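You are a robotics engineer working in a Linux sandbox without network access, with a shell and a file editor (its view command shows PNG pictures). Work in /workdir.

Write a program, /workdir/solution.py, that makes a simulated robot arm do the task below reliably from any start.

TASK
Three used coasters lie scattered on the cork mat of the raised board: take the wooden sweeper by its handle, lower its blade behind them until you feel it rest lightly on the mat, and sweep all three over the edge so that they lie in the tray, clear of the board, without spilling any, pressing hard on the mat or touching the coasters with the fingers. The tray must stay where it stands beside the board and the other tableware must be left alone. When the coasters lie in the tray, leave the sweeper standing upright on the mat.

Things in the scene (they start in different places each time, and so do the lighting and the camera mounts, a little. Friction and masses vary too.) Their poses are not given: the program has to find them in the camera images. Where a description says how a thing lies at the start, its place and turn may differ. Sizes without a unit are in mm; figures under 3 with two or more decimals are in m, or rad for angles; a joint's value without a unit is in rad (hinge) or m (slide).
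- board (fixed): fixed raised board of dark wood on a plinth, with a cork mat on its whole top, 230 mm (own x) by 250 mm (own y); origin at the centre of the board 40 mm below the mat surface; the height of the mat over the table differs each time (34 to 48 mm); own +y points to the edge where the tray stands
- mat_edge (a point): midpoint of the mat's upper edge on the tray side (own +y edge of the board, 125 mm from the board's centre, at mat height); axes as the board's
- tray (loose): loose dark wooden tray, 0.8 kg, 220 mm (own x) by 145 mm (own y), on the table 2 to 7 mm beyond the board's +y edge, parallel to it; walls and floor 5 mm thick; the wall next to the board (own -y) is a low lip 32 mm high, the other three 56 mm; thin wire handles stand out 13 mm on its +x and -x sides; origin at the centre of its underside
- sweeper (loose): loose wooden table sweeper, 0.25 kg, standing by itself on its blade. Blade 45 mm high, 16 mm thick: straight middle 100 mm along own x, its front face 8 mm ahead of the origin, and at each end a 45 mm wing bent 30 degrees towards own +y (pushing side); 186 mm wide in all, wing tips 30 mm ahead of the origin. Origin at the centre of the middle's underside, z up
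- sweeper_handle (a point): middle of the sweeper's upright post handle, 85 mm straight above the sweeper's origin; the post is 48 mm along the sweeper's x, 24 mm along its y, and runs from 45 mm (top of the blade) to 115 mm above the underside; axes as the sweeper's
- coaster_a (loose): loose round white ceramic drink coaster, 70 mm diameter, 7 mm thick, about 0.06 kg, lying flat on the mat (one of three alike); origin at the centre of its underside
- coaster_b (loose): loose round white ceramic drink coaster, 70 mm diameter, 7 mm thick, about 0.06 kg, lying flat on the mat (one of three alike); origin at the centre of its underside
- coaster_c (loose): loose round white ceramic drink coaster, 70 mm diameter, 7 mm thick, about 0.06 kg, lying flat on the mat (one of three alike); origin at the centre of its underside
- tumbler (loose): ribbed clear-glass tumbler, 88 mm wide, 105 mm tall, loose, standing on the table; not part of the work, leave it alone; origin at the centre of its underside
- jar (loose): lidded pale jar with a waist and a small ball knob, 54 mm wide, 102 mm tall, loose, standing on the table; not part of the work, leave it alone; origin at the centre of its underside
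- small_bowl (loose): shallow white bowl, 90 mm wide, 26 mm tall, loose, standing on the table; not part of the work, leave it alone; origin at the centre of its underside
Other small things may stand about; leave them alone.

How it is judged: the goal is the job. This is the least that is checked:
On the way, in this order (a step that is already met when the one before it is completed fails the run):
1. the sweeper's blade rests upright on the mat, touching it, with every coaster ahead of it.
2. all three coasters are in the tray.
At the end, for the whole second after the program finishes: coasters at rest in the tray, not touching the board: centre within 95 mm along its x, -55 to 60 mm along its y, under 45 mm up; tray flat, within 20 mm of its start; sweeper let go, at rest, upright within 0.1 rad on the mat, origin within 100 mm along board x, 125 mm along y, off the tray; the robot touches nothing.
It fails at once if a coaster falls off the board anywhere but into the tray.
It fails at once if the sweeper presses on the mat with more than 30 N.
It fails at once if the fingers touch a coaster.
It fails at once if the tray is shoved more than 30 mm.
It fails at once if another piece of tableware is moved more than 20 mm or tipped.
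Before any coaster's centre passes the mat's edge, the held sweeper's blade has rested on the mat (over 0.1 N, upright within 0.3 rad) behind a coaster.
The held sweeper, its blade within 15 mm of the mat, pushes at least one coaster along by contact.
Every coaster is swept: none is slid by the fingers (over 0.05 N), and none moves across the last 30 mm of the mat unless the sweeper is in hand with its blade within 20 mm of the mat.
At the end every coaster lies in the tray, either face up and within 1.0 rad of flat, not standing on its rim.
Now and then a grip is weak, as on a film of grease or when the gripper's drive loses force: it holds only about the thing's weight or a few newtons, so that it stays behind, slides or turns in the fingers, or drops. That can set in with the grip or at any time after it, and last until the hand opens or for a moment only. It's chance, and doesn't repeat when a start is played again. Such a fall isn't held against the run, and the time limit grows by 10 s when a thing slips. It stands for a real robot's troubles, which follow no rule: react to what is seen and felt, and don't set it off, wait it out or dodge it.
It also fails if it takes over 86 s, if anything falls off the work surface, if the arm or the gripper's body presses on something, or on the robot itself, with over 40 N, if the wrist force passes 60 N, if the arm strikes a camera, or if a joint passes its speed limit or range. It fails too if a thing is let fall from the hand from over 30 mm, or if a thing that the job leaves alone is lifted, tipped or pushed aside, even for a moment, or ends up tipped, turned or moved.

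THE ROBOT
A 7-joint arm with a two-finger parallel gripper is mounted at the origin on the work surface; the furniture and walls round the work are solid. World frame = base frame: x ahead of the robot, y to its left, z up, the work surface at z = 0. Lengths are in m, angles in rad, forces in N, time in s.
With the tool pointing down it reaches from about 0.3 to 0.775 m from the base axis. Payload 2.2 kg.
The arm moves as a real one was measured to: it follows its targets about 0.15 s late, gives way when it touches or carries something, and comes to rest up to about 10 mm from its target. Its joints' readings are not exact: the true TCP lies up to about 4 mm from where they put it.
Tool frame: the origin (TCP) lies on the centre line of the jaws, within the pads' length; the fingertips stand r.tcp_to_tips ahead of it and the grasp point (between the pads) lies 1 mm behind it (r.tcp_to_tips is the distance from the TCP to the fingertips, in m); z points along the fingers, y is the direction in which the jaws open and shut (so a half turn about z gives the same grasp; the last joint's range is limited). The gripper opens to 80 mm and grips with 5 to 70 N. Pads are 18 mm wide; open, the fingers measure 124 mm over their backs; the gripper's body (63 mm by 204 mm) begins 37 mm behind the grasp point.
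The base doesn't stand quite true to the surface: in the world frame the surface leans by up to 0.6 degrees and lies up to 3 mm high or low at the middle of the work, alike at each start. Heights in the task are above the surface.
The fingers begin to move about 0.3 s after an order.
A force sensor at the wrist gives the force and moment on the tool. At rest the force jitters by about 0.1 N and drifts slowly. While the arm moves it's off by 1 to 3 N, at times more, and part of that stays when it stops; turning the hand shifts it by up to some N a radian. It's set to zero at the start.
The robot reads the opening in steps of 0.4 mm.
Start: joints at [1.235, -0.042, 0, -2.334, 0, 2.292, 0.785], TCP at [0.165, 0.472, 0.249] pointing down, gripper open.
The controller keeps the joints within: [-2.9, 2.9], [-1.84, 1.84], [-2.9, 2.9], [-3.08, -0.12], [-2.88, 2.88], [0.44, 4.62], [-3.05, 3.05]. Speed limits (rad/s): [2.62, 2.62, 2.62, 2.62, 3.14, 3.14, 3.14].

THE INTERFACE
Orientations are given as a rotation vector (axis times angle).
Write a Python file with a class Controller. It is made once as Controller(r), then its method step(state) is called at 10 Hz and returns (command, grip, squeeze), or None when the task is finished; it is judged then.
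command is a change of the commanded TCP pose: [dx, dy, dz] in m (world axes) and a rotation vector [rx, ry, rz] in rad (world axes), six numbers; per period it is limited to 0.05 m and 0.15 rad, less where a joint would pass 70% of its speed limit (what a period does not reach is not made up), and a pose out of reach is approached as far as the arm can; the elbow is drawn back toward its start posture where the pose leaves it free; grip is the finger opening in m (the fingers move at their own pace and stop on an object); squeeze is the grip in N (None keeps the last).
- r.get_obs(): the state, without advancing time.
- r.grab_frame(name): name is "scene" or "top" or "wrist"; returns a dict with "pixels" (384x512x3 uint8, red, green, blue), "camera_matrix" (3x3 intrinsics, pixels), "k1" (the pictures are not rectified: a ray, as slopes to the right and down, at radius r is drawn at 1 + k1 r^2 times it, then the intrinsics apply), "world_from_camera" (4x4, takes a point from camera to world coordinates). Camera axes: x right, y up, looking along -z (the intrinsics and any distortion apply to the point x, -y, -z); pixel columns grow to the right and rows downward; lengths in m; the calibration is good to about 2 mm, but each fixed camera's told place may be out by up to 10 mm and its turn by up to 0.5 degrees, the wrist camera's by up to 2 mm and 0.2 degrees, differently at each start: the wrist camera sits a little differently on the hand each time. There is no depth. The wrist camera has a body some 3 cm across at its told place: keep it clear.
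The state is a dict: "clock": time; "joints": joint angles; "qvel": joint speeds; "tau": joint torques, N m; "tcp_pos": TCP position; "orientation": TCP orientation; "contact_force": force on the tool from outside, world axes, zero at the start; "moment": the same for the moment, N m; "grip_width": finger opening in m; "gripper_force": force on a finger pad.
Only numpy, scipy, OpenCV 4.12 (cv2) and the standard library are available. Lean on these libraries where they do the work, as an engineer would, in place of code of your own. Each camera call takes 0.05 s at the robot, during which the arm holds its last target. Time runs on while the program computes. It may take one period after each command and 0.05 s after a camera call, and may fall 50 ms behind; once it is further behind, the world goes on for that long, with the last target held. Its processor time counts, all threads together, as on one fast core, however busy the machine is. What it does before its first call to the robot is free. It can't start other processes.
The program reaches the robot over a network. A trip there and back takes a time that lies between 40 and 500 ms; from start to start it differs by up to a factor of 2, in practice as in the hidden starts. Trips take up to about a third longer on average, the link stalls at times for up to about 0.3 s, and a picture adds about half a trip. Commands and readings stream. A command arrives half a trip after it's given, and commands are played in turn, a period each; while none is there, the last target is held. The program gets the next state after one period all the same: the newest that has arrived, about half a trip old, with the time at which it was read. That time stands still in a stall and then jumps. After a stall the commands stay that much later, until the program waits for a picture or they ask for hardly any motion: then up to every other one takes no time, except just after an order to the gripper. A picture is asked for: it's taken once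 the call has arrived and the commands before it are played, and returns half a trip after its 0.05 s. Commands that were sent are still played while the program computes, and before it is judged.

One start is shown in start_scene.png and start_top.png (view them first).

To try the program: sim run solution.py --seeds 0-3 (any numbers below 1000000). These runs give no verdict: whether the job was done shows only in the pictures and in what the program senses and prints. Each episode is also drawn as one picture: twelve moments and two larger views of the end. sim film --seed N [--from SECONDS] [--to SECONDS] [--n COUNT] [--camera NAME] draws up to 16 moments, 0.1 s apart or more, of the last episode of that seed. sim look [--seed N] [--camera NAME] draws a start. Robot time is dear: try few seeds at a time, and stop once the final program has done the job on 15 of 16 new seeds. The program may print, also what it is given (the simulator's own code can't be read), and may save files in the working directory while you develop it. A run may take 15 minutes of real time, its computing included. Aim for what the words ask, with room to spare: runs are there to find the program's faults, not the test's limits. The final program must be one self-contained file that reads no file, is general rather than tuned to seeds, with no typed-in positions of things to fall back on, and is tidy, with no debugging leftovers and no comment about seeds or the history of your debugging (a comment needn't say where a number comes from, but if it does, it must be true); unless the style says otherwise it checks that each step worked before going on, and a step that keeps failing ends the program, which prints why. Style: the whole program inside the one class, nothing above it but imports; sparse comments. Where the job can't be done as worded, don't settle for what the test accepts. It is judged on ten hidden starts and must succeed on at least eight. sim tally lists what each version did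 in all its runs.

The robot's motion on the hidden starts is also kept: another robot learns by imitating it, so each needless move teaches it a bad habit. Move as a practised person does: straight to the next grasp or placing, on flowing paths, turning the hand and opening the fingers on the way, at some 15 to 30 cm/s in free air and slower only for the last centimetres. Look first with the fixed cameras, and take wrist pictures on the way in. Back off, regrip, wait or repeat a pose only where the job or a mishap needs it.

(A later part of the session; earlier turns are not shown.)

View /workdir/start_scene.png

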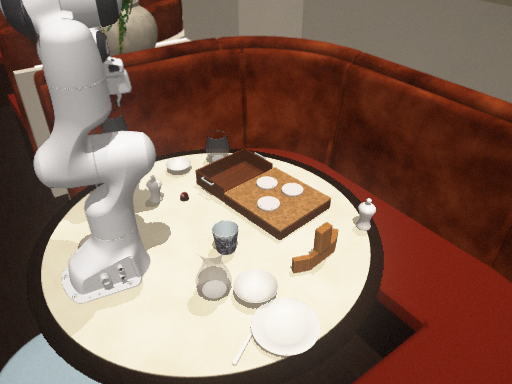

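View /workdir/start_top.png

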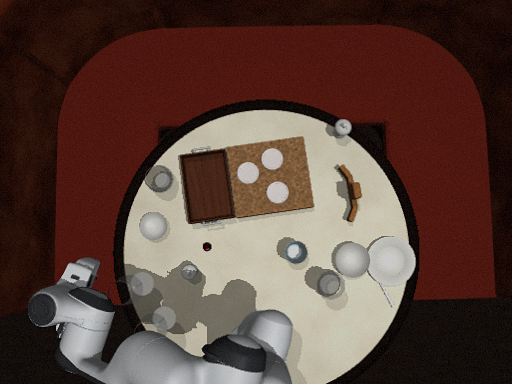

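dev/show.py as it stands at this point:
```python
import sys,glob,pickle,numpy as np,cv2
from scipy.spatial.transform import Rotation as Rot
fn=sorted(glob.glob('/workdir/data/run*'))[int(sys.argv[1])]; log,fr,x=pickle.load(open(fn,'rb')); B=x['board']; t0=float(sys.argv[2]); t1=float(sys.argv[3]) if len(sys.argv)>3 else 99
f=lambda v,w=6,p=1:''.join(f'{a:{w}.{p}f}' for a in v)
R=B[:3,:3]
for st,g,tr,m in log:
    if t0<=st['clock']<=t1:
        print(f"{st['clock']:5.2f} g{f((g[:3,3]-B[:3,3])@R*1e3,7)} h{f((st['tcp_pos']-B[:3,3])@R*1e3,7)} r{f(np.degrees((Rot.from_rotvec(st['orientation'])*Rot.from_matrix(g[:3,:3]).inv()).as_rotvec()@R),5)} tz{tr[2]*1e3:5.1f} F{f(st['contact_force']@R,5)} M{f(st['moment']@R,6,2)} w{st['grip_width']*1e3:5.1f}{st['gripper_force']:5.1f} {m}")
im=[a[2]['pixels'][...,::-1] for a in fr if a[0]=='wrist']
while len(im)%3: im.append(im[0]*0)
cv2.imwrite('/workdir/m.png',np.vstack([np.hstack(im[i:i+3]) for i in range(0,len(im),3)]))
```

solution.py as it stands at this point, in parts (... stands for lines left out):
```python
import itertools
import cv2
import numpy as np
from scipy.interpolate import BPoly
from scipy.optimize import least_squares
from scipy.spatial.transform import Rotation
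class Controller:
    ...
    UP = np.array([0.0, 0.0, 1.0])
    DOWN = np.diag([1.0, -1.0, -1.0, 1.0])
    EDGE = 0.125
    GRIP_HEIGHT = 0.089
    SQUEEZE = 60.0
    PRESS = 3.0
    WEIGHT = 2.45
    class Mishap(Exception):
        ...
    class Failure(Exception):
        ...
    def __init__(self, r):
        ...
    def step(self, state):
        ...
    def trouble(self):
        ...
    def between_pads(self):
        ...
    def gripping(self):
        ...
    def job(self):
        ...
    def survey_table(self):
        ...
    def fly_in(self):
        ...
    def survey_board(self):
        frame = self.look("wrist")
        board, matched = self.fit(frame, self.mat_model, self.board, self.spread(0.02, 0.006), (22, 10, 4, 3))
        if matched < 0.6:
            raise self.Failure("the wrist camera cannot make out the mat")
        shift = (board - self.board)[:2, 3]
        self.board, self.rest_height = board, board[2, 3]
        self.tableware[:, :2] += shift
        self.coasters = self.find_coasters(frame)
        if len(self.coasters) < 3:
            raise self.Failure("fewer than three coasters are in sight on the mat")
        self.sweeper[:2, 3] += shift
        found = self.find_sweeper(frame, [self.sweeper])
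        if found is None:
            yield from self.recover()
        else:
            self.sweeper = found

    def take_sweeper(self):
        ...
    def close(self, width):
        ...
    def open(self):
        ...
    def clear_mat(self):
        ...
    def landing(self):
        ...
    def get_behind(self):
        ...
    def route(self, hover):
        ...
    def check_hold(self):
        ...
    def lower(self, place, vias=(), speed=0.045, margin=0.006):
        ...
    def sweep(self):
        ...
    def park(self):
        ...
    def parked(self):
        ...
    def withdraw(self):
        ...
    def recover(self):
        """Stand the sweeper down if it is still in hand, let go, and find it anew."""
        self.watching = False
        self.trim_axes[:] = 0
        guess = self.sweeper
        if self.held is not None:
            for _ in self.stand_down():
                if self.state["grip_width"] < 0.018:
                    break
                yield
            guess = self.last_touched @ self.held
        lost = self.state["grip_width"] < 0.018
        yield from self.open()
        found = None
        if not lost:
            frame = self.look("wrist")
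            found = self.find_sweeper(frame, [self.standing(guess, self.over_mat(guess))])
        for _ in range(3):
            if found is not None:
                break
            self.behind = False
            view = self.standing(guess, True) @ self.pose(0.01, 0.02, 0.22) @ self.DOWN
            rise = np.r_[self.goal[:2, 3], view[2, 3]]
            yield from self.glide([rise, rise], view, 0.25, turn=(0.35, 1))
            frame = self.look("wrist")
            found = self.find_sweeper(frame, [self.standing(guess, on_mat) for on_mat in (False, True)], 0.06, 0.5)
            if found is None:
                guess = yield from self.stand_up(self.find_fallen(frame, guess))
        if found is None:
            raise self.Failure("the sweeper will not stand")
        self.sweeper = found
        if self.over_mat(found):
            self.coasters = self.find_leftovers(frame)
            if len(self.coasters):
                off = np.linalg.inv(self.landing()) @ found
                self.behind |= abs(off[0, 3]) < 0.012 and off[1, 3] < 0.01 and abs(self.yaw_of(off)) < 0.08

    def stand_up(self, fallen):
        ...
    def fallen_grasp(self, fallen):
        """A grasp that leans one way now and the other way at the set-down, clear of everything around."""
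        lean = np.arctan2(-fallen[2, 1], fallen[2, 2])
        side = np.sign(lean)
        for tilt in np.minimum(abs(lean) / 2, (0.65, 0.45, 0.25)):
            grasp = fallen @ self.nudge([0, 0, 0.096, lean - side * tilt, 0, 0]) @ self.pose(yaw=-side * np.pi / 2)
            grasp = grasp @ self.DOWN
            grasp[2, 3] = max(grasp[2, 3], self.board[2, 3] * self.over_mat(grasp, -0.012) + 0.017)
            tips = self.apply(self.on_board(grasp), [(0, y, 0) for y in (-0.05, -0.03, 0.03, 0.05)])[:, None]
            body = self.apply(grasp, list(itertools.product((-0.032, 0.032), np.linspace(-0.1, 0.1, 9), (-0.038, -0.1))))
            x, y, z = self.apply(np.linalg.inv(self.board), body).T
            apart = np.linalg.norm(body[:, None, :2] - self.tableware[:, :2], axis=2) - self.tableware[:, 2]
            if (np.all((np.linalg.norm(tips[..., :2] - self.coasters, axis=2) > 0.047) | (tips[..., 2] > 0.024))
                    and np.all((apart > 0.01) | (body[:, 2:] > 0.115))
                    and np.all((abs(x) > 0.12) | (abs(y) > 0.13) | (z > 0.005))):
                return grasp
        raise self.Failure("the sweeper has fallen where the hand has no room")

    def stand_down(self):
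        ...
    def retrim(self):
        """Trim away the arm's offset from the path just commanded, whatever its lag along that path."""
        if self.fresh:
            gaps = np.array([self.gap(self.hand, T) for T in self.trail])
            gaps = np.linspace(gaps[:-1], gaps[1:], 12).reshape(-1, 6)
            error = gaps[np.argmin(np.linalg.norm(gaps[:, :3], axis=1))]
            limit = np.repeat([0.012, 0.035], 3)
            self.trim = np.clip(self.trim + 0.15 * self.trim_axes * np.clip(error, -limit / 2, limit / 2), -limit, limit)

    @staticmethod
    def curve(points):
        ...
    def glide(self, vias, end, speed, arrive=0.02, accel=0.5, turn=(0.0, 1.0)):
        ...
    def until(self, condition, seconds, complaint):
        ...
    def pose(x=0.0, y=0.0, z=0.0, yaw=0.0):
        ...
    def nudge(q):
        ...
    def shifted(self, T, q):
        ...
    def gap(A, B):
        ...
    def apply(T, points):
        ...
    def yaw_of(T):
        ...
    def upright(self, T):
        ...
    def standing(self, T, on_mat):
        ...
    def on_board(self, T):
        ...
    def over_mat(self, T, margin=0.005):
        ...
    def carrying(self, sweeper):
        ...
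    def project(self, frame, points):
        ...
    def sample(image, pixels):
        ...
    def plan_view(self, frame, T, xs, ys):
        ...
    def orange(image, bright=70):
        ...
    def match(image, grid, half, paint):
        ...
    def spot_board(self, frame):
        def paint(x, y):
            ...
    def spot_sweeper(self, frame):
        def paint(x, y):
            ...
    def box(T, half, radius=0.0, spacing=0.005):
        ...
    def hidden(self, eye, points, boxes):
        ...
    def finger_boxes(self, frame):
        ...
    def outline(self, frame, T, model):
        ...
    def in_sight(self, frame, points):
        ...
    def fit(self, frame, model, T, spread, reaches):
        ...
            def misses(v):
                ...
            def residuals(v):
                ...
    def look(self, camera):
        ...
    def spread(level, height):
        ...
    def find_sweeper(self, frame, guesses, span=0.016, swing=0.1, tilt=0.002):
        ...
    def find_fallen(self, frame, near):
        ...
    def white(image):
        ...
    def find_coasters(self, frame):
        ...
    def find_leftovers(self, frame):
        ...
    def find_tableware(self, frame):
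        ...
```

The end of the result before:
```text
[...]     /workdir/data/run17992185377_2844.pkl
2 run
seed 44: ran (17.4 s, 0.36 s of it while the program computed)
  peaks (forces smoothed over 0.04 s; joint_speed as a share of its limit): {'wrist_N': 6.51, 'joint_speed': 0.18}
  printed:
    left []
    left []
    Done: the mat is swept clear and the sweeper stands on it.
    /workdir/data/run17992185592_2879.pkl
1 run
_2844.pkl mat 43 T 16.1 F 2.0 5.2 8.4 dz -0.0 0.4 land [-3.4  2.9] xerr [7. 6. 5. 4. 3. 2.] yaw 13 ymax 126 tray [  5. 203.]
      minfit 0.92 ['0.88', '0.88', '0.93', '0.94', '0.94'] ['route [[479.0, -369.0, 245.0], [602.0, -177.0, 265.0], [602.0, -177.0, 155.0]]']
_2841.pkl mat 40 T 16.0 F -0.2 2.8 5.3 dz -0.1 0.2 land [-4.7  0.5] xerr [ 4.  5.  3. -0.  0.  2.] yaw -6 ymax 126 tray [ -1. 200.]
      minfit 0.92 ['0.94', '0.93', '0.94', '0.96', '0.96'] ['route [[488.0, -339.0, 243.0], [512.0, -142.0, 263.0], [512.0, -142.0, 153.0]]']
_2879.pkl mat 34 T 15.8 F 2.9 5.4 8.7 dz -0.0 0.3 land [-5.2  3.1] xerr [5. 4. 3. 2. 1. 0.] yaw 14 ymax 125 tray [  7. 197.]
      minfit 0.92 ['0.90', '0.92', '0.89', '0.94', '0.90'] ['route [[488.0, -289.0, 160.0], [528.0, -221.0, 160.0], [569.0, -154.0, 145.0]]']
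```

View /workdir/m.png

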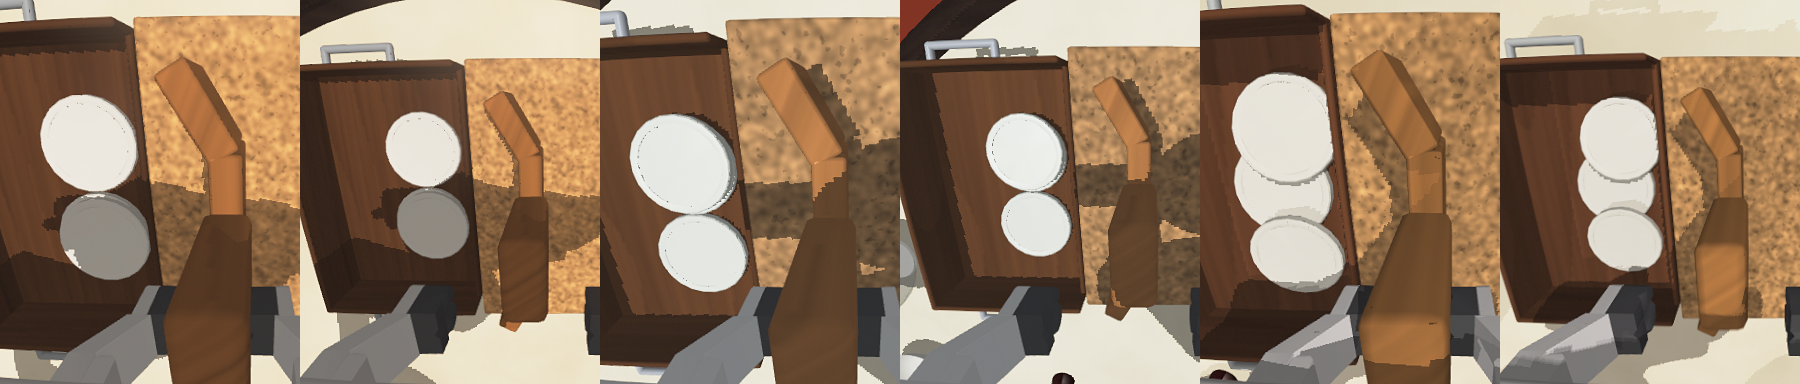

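```bash
cd /workdir; python3 - <<'E'
s=open('solution.py').read()
def rep(a,b):
    global s
    assert s.count(a)==1,a
    s=s.replace(a,b)
rep("        self.sweeper = found\n        if self.over_mat(found):","        self.sweeper = found\n        self.behind &= self.over_mat(found)\n        if self.over_mat(found):")
rep('''            body = self.apply(grasp, list(itertools.product((-0.032, 0.032), np.linspace(-0.1, 0.1, 9), (-0.038, -0.1))))
''','''            body = self.apply(grasp, shell)
''')
rep('''        side = np.sign(lean)
''','''        side = np.sign(lean)
        shell = list(itertools.product((-0.032, 0.032), np.linspace(-0.1, 0.1, 9), (-0.038, -0.1)))
''')
rep('''            limit = np.repeat([0.012, 0.035], 3)
            self.trim = np.clip(self.trim + 0.15 * self.trim_axes * np.clip(error, -limit / 2, limit / 2), -limit, limit)
''','''            limit = np.repeat([0.012, 0.035], 3)
            change = 0.15 * self.trim_axes * np.clip(error, -limit / 2, limit / 2)
            self.trim = np.clip(self.trim + change, -limit, limit)
''')
open('solution.py','w').write(s)
E
cat > dev/ends.py <<'E'
import sys,glob,os,subprocess,cv2,numpy as np
out=[]
for s in range(int(sys.argv[1]),int(sys.argv[2])+1):
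    im=cv2.imread(max(glob.glob(f'/workdir/pics/film_*_{s}.png'),key=os.path.getmtime))
    a=cv2.resize(im[80:170,105:225],None,fx=2.5,fy=2.5,interpolation=cv2.INTER_CUBIC); b=cv2.resize(im[530:620,1005:1125],None,fx=2.5,fy=2.5,interpolation=cv2.INTER_CUBIC)
    t=np.hstack([im[675:1125,0:450],np.vstack([a,b])]); cv2.putText(t,str(s),(5,440),0,1,(0,255,0),2); out.append(t)
cv2.imwrite('/workdir/m.png',np.vstack([np.hstack(out[i:i+2]) for i in range(0,len(out),2)]))
E
sim run solution.py --seeds 100-107 | grep -v drawn; python3 dev/ends.py 100 107
```

View /workdir/m.png

```text
seed 100: ran (24.57 s, 0.53 s of it while the program computed)
  peaks (forces smoothed over 0.04 s; joint_speed as a share of its limit): {'wrist_N': 11.94, 'joint_speed': 0.34}
  printed:
    Mishap: the grip gave way
    Mishap: the grip gave way
    Done: the mat is swept clear and the sweeper stands on it.
seed 101: ran (17.85 s, 0.36 s of it while the program computed)
  peaks (forces smoothed over 0.04 s; joint_speed as a share of its limit): {'wrist_N': 5.36, 'joint_speed': 0.2}
  printed:
    Done: the mat is swept clear and the sweeper stands on it.
seed 102: ran (16.92 s, 0.34 s of it while the program computed)
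  peaks (forces smoothed over 0.04 s; joint_speed as a share of its limit): {'wrist_N': 8.29, 'joint_speed': 0.25}
  printed:
    Done: the mat is swept clear and the sweeper stands on it.
seed 103: ran (17.46 s, 0.35 s of it while the program computed)
  peaks (forces smoothed over 0.04 s; joint_speed as a share of its limit): {'wrist_N': 6.41, 'joint_speed': 0.2}
  printed:
    Done: the mat is swept clear and the sweeper stands on it.
seed 104: ran (17.43 s, 0.4 s of it while the program computed)
  peaks (forces smoothed over 0.04 s; joint_speed as a share of its limit): {'wrist_N': 5.35, 'joint_speed': 0.32}
  printed:
    Done: the mat is swept clear and the sweeper stands on it.
seed 105: ran (17.37 s, 0.39 s of it while the program computed)
  peaks (forces smoothed over 0.04 s; joint_speed as a share of its limit): {'wrist_N': 5.41, 'joint_speed': 0.18}
  printed:
    Done: the mat is swept clear and the sweeper stands on it.
seed 106: ran (16.77 s, 0.44 s of it while the program computed)
  peaks (forces smoothed over 0.04 s; joint_speed as a share of its limit): {'wrist_N': 6.05, 'joint_speed': 0.2}
  printed:
    Done: the mat is swept clear and the sweeper stands on it.
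seed 107: ran (17.32 s, 0.37 s of it while the program computed)
  peaks (forces smoothed over 0.04 s; joint_speed as a share of its limit): {'wrist_N': 6.28, 'joint_speed': 0.19}
  printed:
    Done: the mat is swept clear and the sweeper stands on it.
8 run
```

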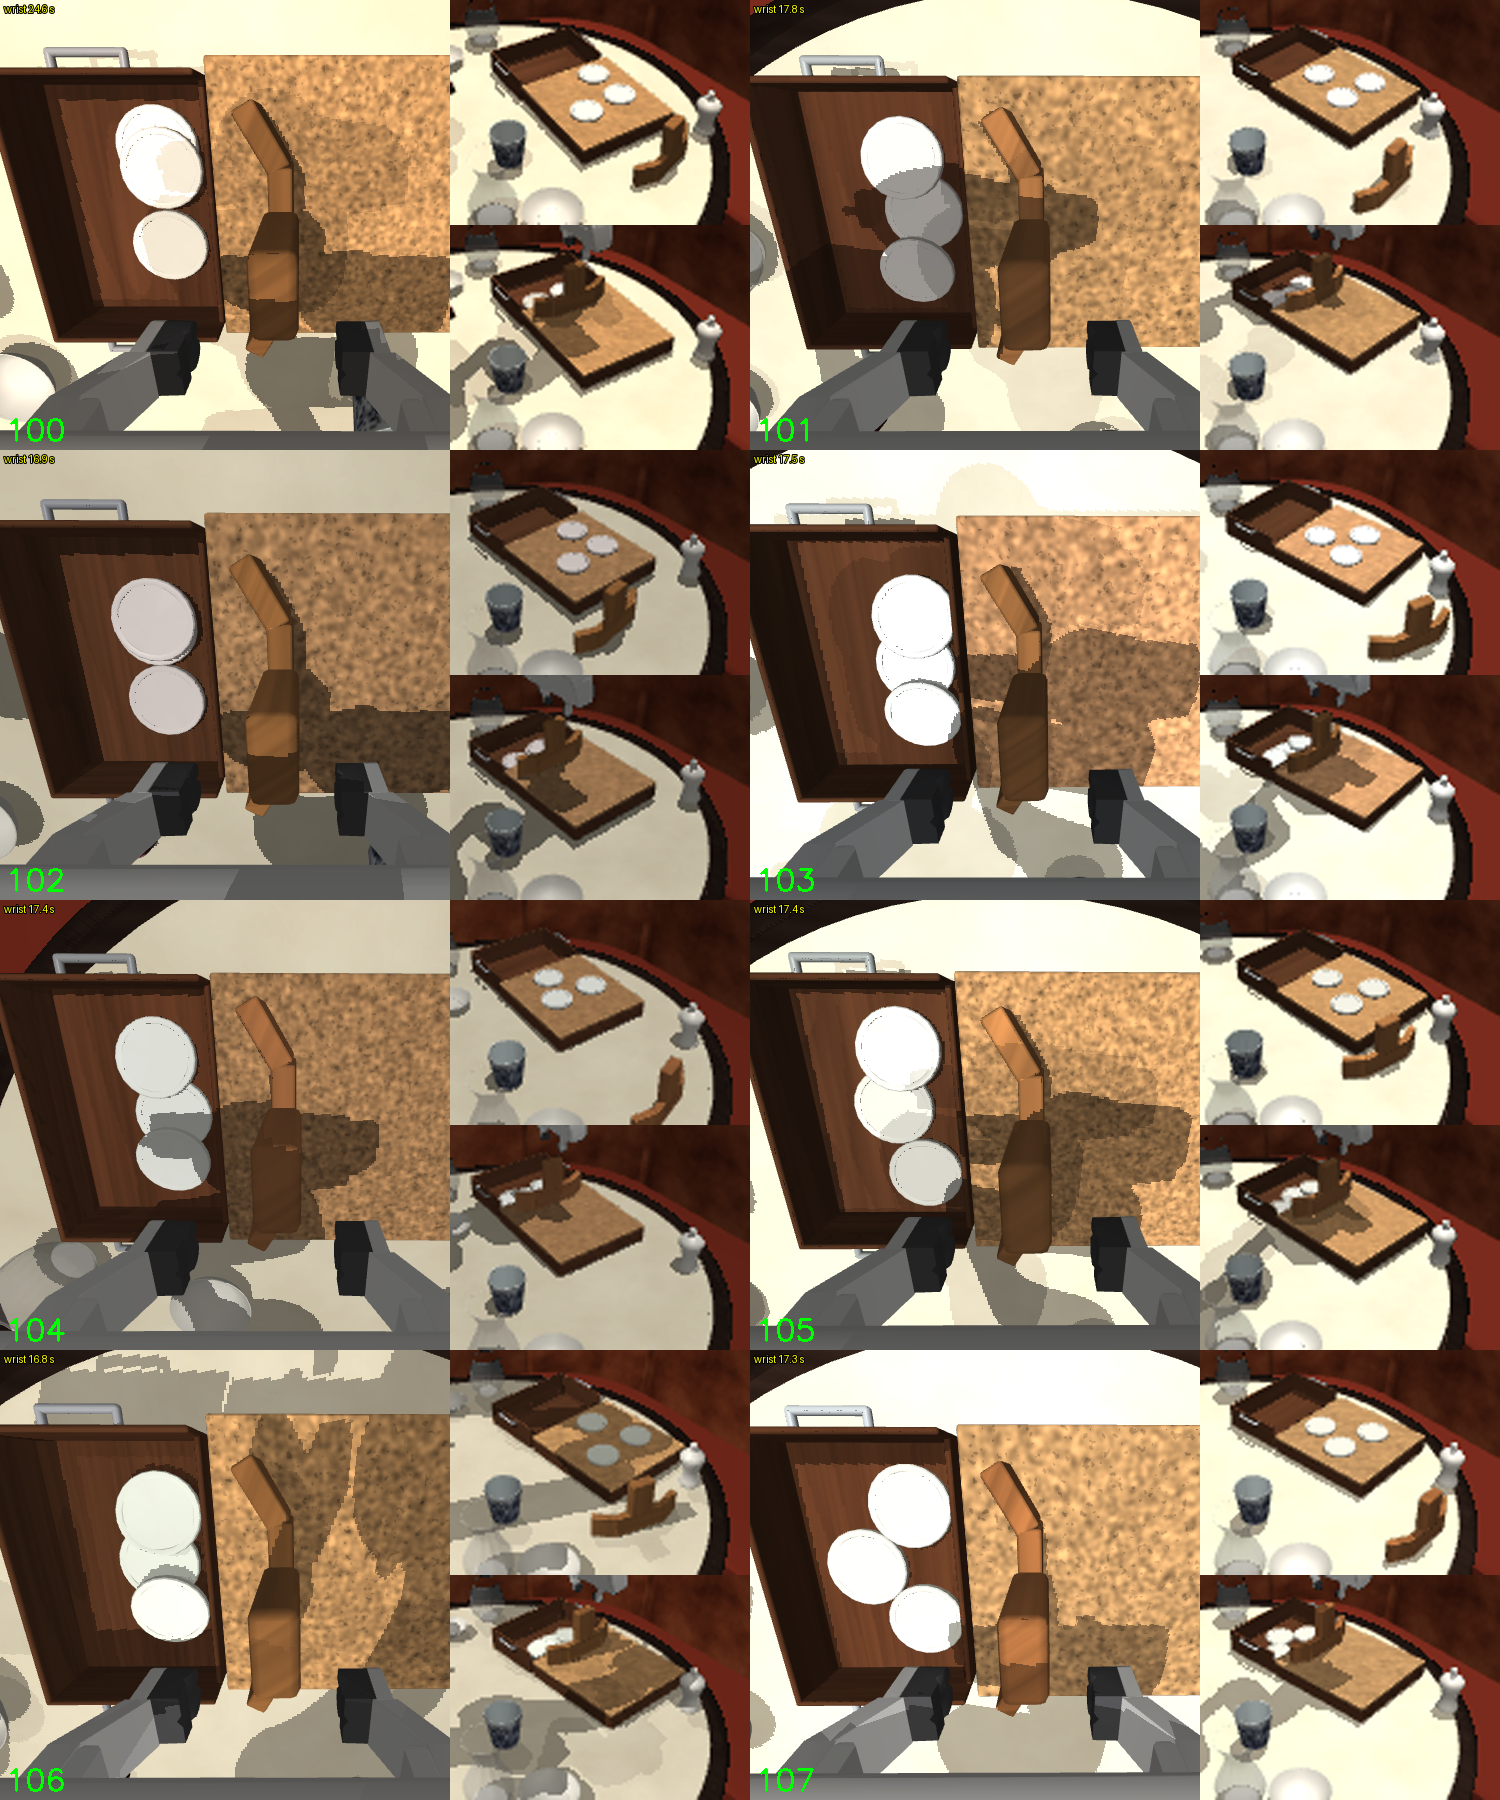

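```bash
cd /workdir; sim run solution.py --seeds 108-115 | grep -v drawn; python3 dev/ends.py 108 115
```

View /workdir/m.png

```text
seed 108: ran (16.25 s, 0.43 s of it while the program computed)
  peaks (forces smoothed over 0.04 s; joint_speed as a share of its limit): {'wrist_N': 6.74, 'joint_speed': 0.21}
  printed:
    Done: the mat is swept clear and the sweeper stands on it.
seed 109: ran (17.16 s, 0.41 s of it while the program computed)
  peaks (forces smoothed over 0.04 s; joint_speed as a share of its limit): {'wrist_N': 8.03, 'joint_speed': 0.27}
  printed:
    Done: the mat is swept clear and the sweeper stands on it.
seed 110: ran (20.42 s, 0.38 s of it while the program computed)
  peaks (forces smoothed over 0.04 s; joint_speed as a share of its limit): {'wrist_N': 12.85, 'joint_speed': 0.22}
  printed:
    Mishap: the grip gave way
    Done: the mat is swept clear and the sweeper stands on it.
seed 111: ran (17.73 s, 0.37 s of it while the program computed)
  peaks (forces smoothed over 0.04 s; joint_speed as a share of its limit): {'wrist_N': 6.2, 'joint_speed': 0.21}
  printed:
    Done: the mat is swept clear and the sweeper stands on it.
seed 112: ran (18.12 s, 0.43 s of it while the program computed)
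  peaks (forces smoothed over 0.04 s; joint_speed as a share of its limit): {'wrist_N': 5.57, 'joint_speed': 0.2}
  printed:
    Done: the mat is swept clear and the sweeper stands on it.
seed 113: ran (16.54 s, 0.36 s of it while the program computed)
  peaks (forces smoothed over 0.04 s; joint_speed as a share of its limit): {'wrist_N': 5.66, 'joint_speed': 0.19}
  printed:
    Done: the mat is swept clear and the sweeper stands on it.
seed 114: ran (19.24 s, 0.39 s of it while the program computed)
  peaks (forces smoothed over 0.04 s; joint_speed as a share of its limit): {'wrist_N': 5.69, 'joint_speed': 0.21}
  printed:
    Mishap: the grip gave way
    Done: the mat is swept clear and the sweeper stands on it.
seed 115: ran (17.21 s, 0.38 s of it while the program computed)
  peaks (forces smoothed over 0.04 s; joint_speed as a share of its limit): {'wrist_N': 6.41, 'joint_speed': 0.19}
  printed:
    Done: the mat is swept clear and the sweeper stands on it.
8 run
```

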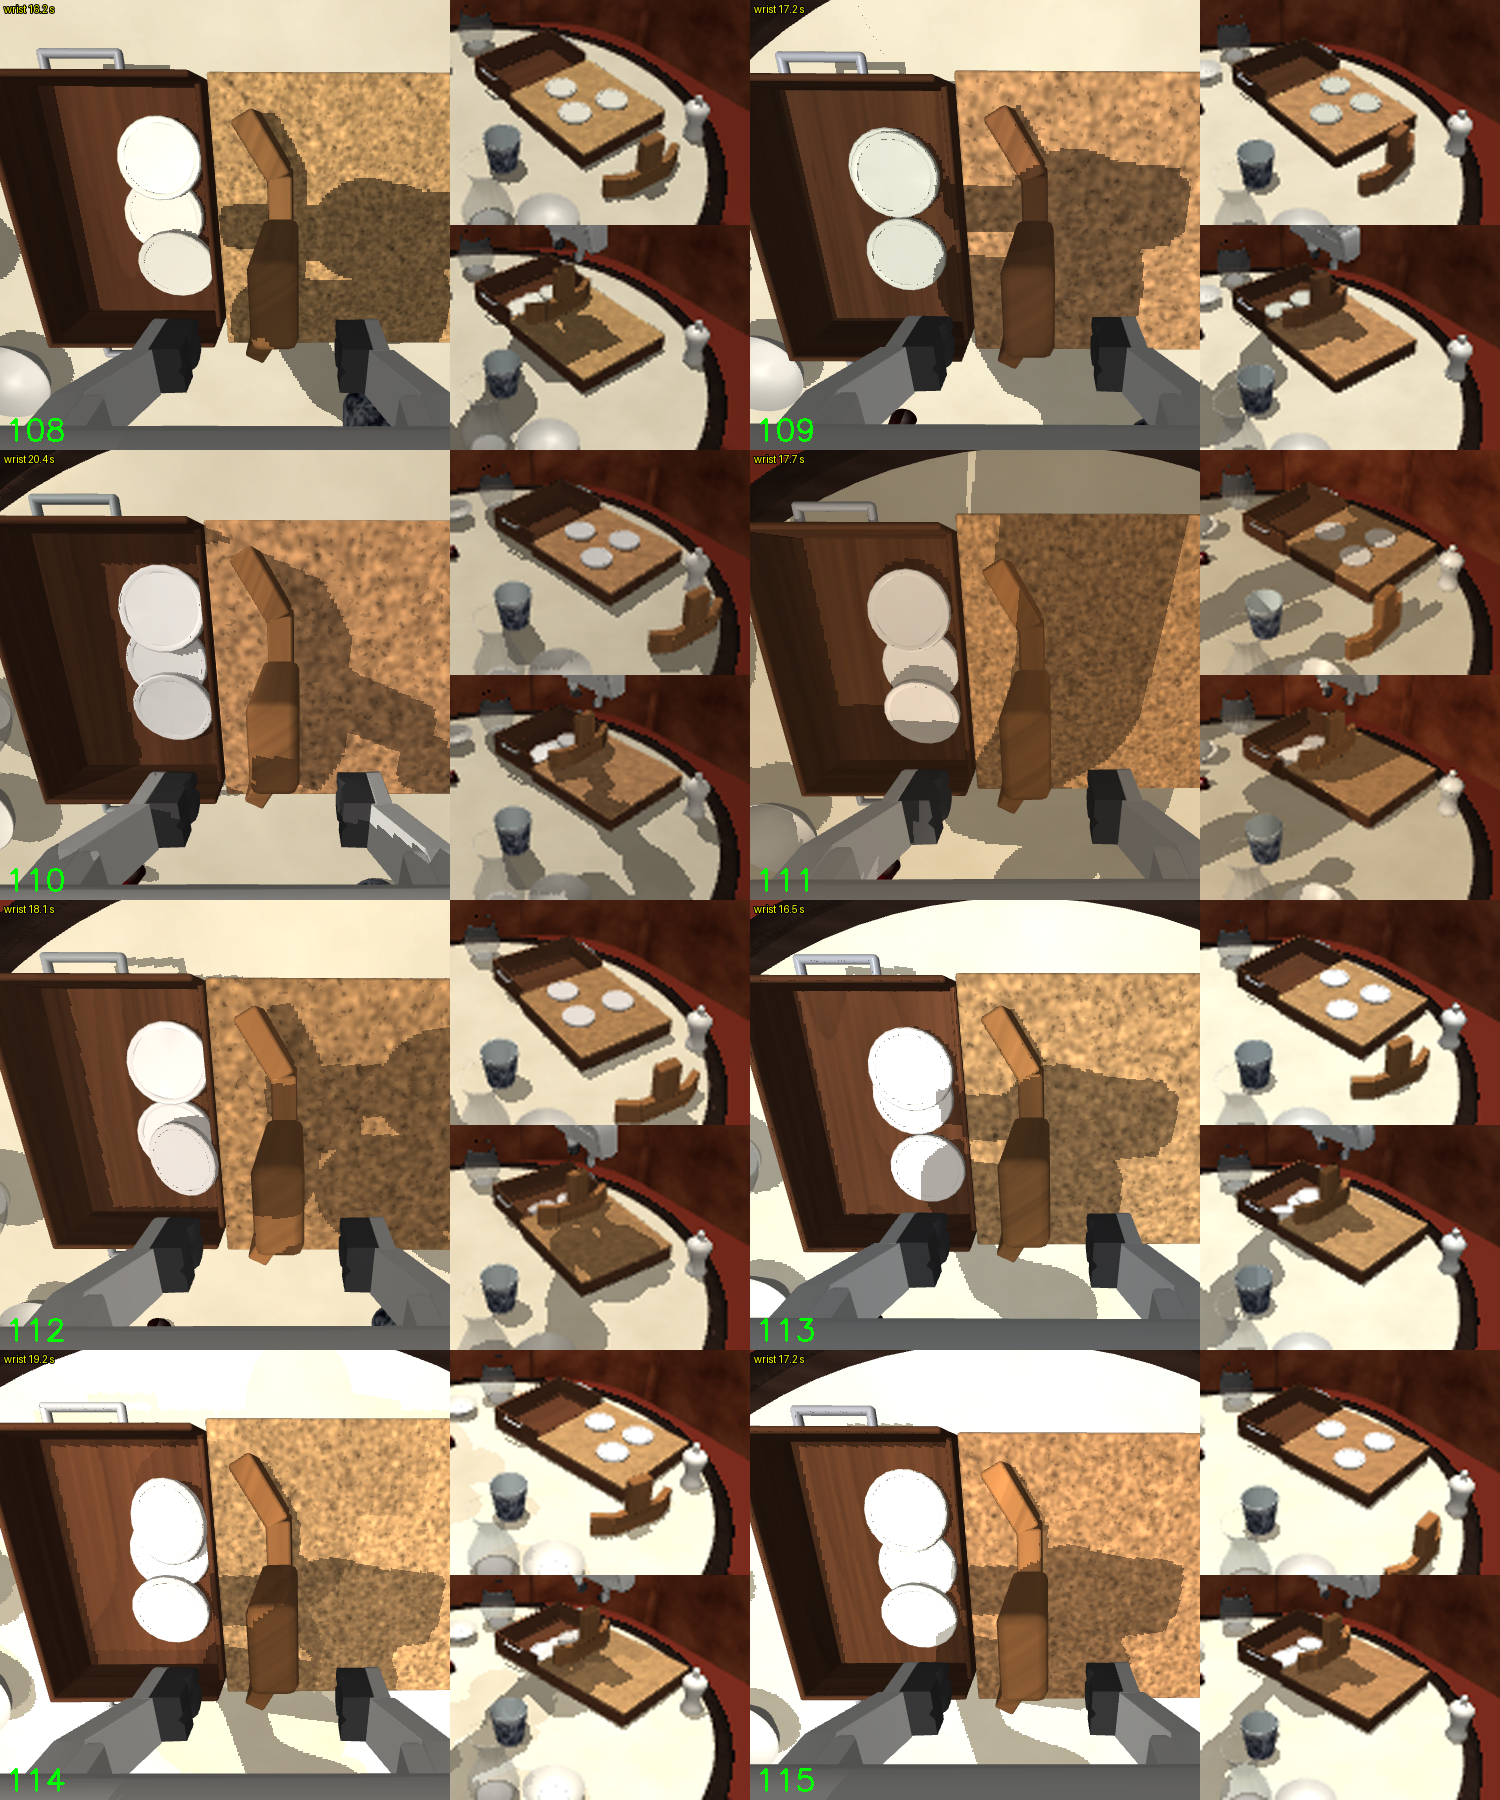

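```bash
cd /workdir; for s in 111 $(seq 200 279); do f=$(sim look --seed $s --camera top | cut -d' ' -f2); mv $f looks/top$s.png; done
cat > dev/t11.py <<'E'
import sys,glob,pickle; sys.path.insert(0,'.')
from solution import *
log,fr,x=pickle.load(open(sorted(glob.glob('data/run*'))[-1],'rb'))
class R:
    def grab_frame(s,n): return s.f if n=='top' else fr[1][2]
r=R(); r.f=pickle.load(open(glob.glob('data/cap0*')[0],'rb'))['top']; rows=[]
for fn in sorted(glob.glob('looks/top*')):
    c=Controller(r); c.state=log[0][0]; c.hand=c.nudge(np.r_[c.state['tcp_pos'],c.state['orientation']])
    r.f['pixels']=cv2.imread(fn)[...,::-1].copy(); c.survey_table(); f=c.look('top'); k=c.find_coasters(f)
    v,g=c.plan_view(f,c.board,np.arange(-.105,.105,.002),np.arange(-.115,.115,.002)); q=(v[...,2]+1)/(v[...,0]+1); d=np.linalg.norm(g[...,None,:2]-k,axis=-1).min(-1,initial=1)
    S,m=c.fit(f,c.sweeper_model,c.sweeper,(.01,.01,.001,.002,.002,.1),(3,2,2))
    rows.append((fn[9:-4],len(k),np.median(q[d<.028]),np.median(q[d>.042]),m,np.linalg.norm(S[:2,3]-c.sweeper[:2,3])*1e3,np.degrees(c.yaw_of(S)),((c.tableware[:,0]>.55)&(c.tableware[:,1]<-.15)).sum()))
print(len(rows),'starts; coasters found',{a[1] for a in rows},'jar missed',[a[0] for a in rows if not a[7]])
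for key,rev in ((2,0),(3,1),(4,0),(5,1),(6,0),(6,1)): print(key,[(a[0],round(float(a[key]),2)) for a in sorted(rows,key=lambda a:a[key],reverse=bool(rev))[:5]])
E
python3 dev/t11.py; python3 -c "
import cv2,glob,numpy as np
o=[cv2.resize(cv2.imread(glob.glob(f'pics/film_*_{s}.png')[0])[765:1005,100:260],None,fx=4,fy=4,interpolation=cv2.INTER_CUBIC) for s in (112,114)]
cv2.imwrite('m.png',np.hstack(o))"; sim tally | tail -25
```

View /workdir/m.png

```text
129 starts; coasters found {3} jar missed ['200', '201', '253']
2 [('23', 0.87), ('241', 0.88), ('111', 0.88), ('1', 0.91), ('203', 0.91)]
3 [('261', 0.55), ('214', 0.53), ('273', 0.53), ('266', 0.52), ('41', 0.52)]
4 [('25', 0.76), ('248', 0.78), ('206', 0.85), ('35', 0.87), ('262', 0.88)]
5 [('220', 9.01), ('257', 8.71), ('272', 7.9), ('276', 7.8), ('212', 6.91)]
6 [('274', -19.6), ('244', -18.87), ('235', -18.21), ('12', -17.77), ('202', -17.51)]
6 [('234', 18.73), ('221', 18.59), ('229', 17.35), ('43', 16.8), ('205', 16.67)]
version 1, dev/cap.py: 1 runs, on seeds 1; peak wrist force 0 N, highest fall 0 mm, largest shift of a thing to be left alone 0 mm
version 2, dev/cap2.py: 3 runs, on seeds 1,9,25; peak wrist force 35 N, highest fall 0 mm, largest shift of a thing to be left alone 0 mm
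version 3, dev/logged.py: 1 runs, on seeds 1; peak wrist force 6 N, highest fall 5 mm, largest shift of a thing to be left alone 0 mm
version 4, dev/logged.py: 3 runs, on seeds 2-4; peak wrist force 9 N, highest fall 8 mm, largest shift of a thing to be left alone 0 mm
version 5, dev/logged.py: 6 runs, on seeds 5-10; peak wrist force 10 N, highest fall 5 mm, largest shift of a thing to be left alone 22 mm
version 6, dev/logged.py: 4 runs, on seeds 11-14; peak wrist force 15 N, highest fall 16 mm, largest shift of a thing to be left alone 0 mm
version 7, dev/logged.py: 4 runs, on seeds 15-18; peak wrist force 6 N, highest fall 48 mm, largest shift of a thing to be left alone 0 mm
version 8, dev/logged.py: 3 runs, on seeds 19-21; peak wrist force 7 N, highest fall 45 mm, largest shift of a thing to be left alone 0 mm
version 9, dev/logged.py: 3 runs, on seeds 0-1,44; peak wrist force 7 N, highest fall 6 mm, largest shift of a thing to be left alone 0 mm
version 10, solution.py as it stands: 16 runs, on seeds 100-115; peak wrist force 13 N, highest fall 8 mm, largest shift of a thing to be left alone 0 mm
```

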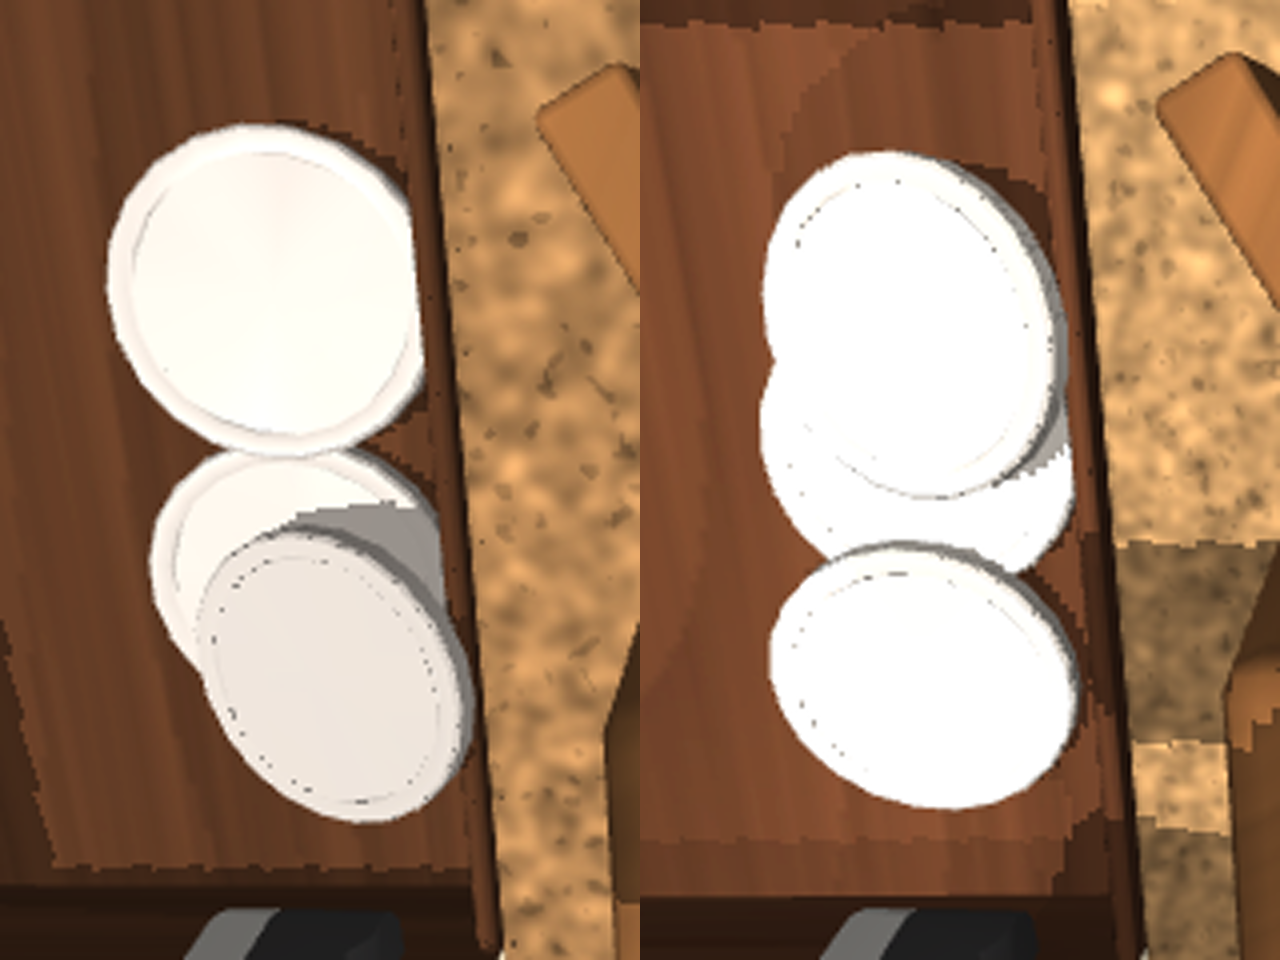

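```bash
cd /workdir; python3 -c "
import cv2,numpy as np
cv2.imwrite('m.png',np.hstack([cv2.resize(cv2.imread(f'looks/top{s}.png')[80:290,170:420],None,fx=2.2,fy=2.2,interpolation=cv2.INTER_CUBIC) for s in (200,201,253)]))"; python3 -m pyflakes solution.py 2>&1 | head; awk 'length>120' solution.py; grep -n -i -e seed -e debug -e 'open(' solution.py; wc -l solution.py
```

View /workdir/m.png

```text
176:    def open(self):
192:        yield from self.open()
326:        yield from self.open()
379:        yield from self.open()
755 solution.py
```

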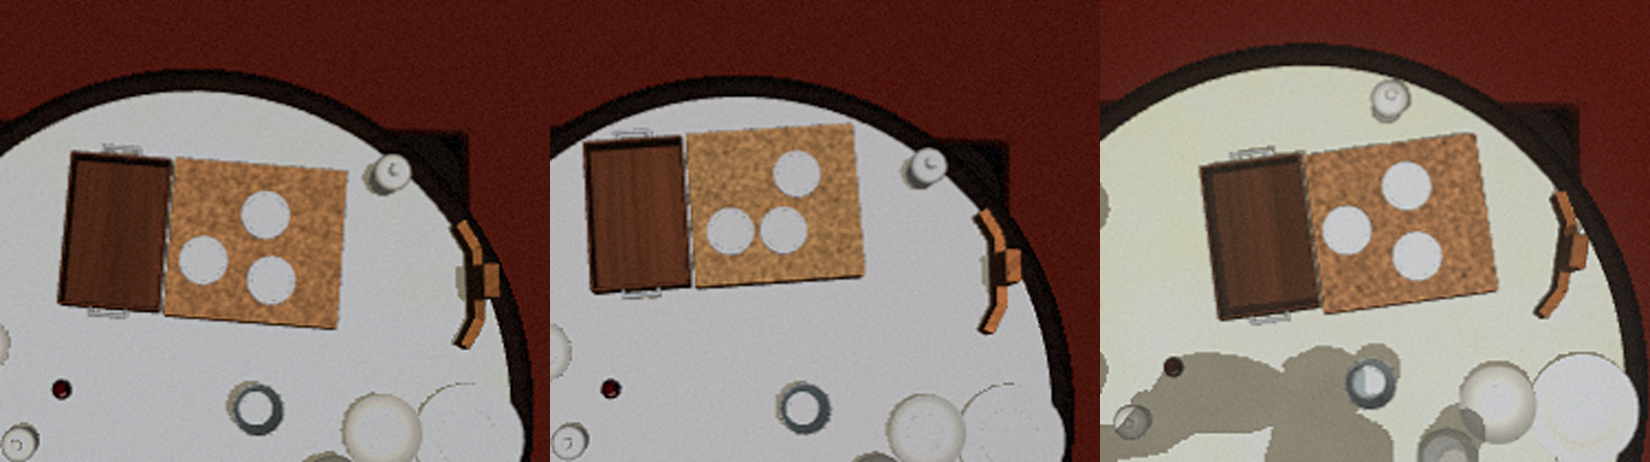

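```bash
cd /workdir; cat > dev/t12.py <<'E'
import sys,glob,pickle; sys.path.insert(0,'.')
from solution import *
log,fr,x=pickle.load(open(sorted(glob.glob('data/run*'))[-1],'rb'))
class R:
    def grab_frame(s,n): return s.f if n=='top' else fr[1][2]
r=R(); r.f=pickle.load(open(glob.glob('data/cap0*')[0],'rb'))['top']
for s in (200,201,253):
    c=Controller(r); c.state=log[0][0]; c.hand=c.nudge(np.r_[c.state['tcp_pos'],c.state['orientation']])
    r.f['pixels']=cv2.imread(f'looks/top{s}.png')[...,::-1].copy(); c.survey_table(); t=c.tableware; t=t[t[:,0]>.4]
    print(s,t.round(3).tolist(),((c.project(r.f,np.c_[t[:,:2],t[:,0]*0+.07])-[170,80])*2.2).round().tolist())
E
python3 dev/t12.py
```

```text
200 [[0.538, -0.285, 0.027]] [[394.0, 169.0]]
201 [[0.547, -0.267, 0.027]] [[381.0, 163.0]]
253 [[0.634, -0.138, 0.03]] [[287.0, 103.0]]
```

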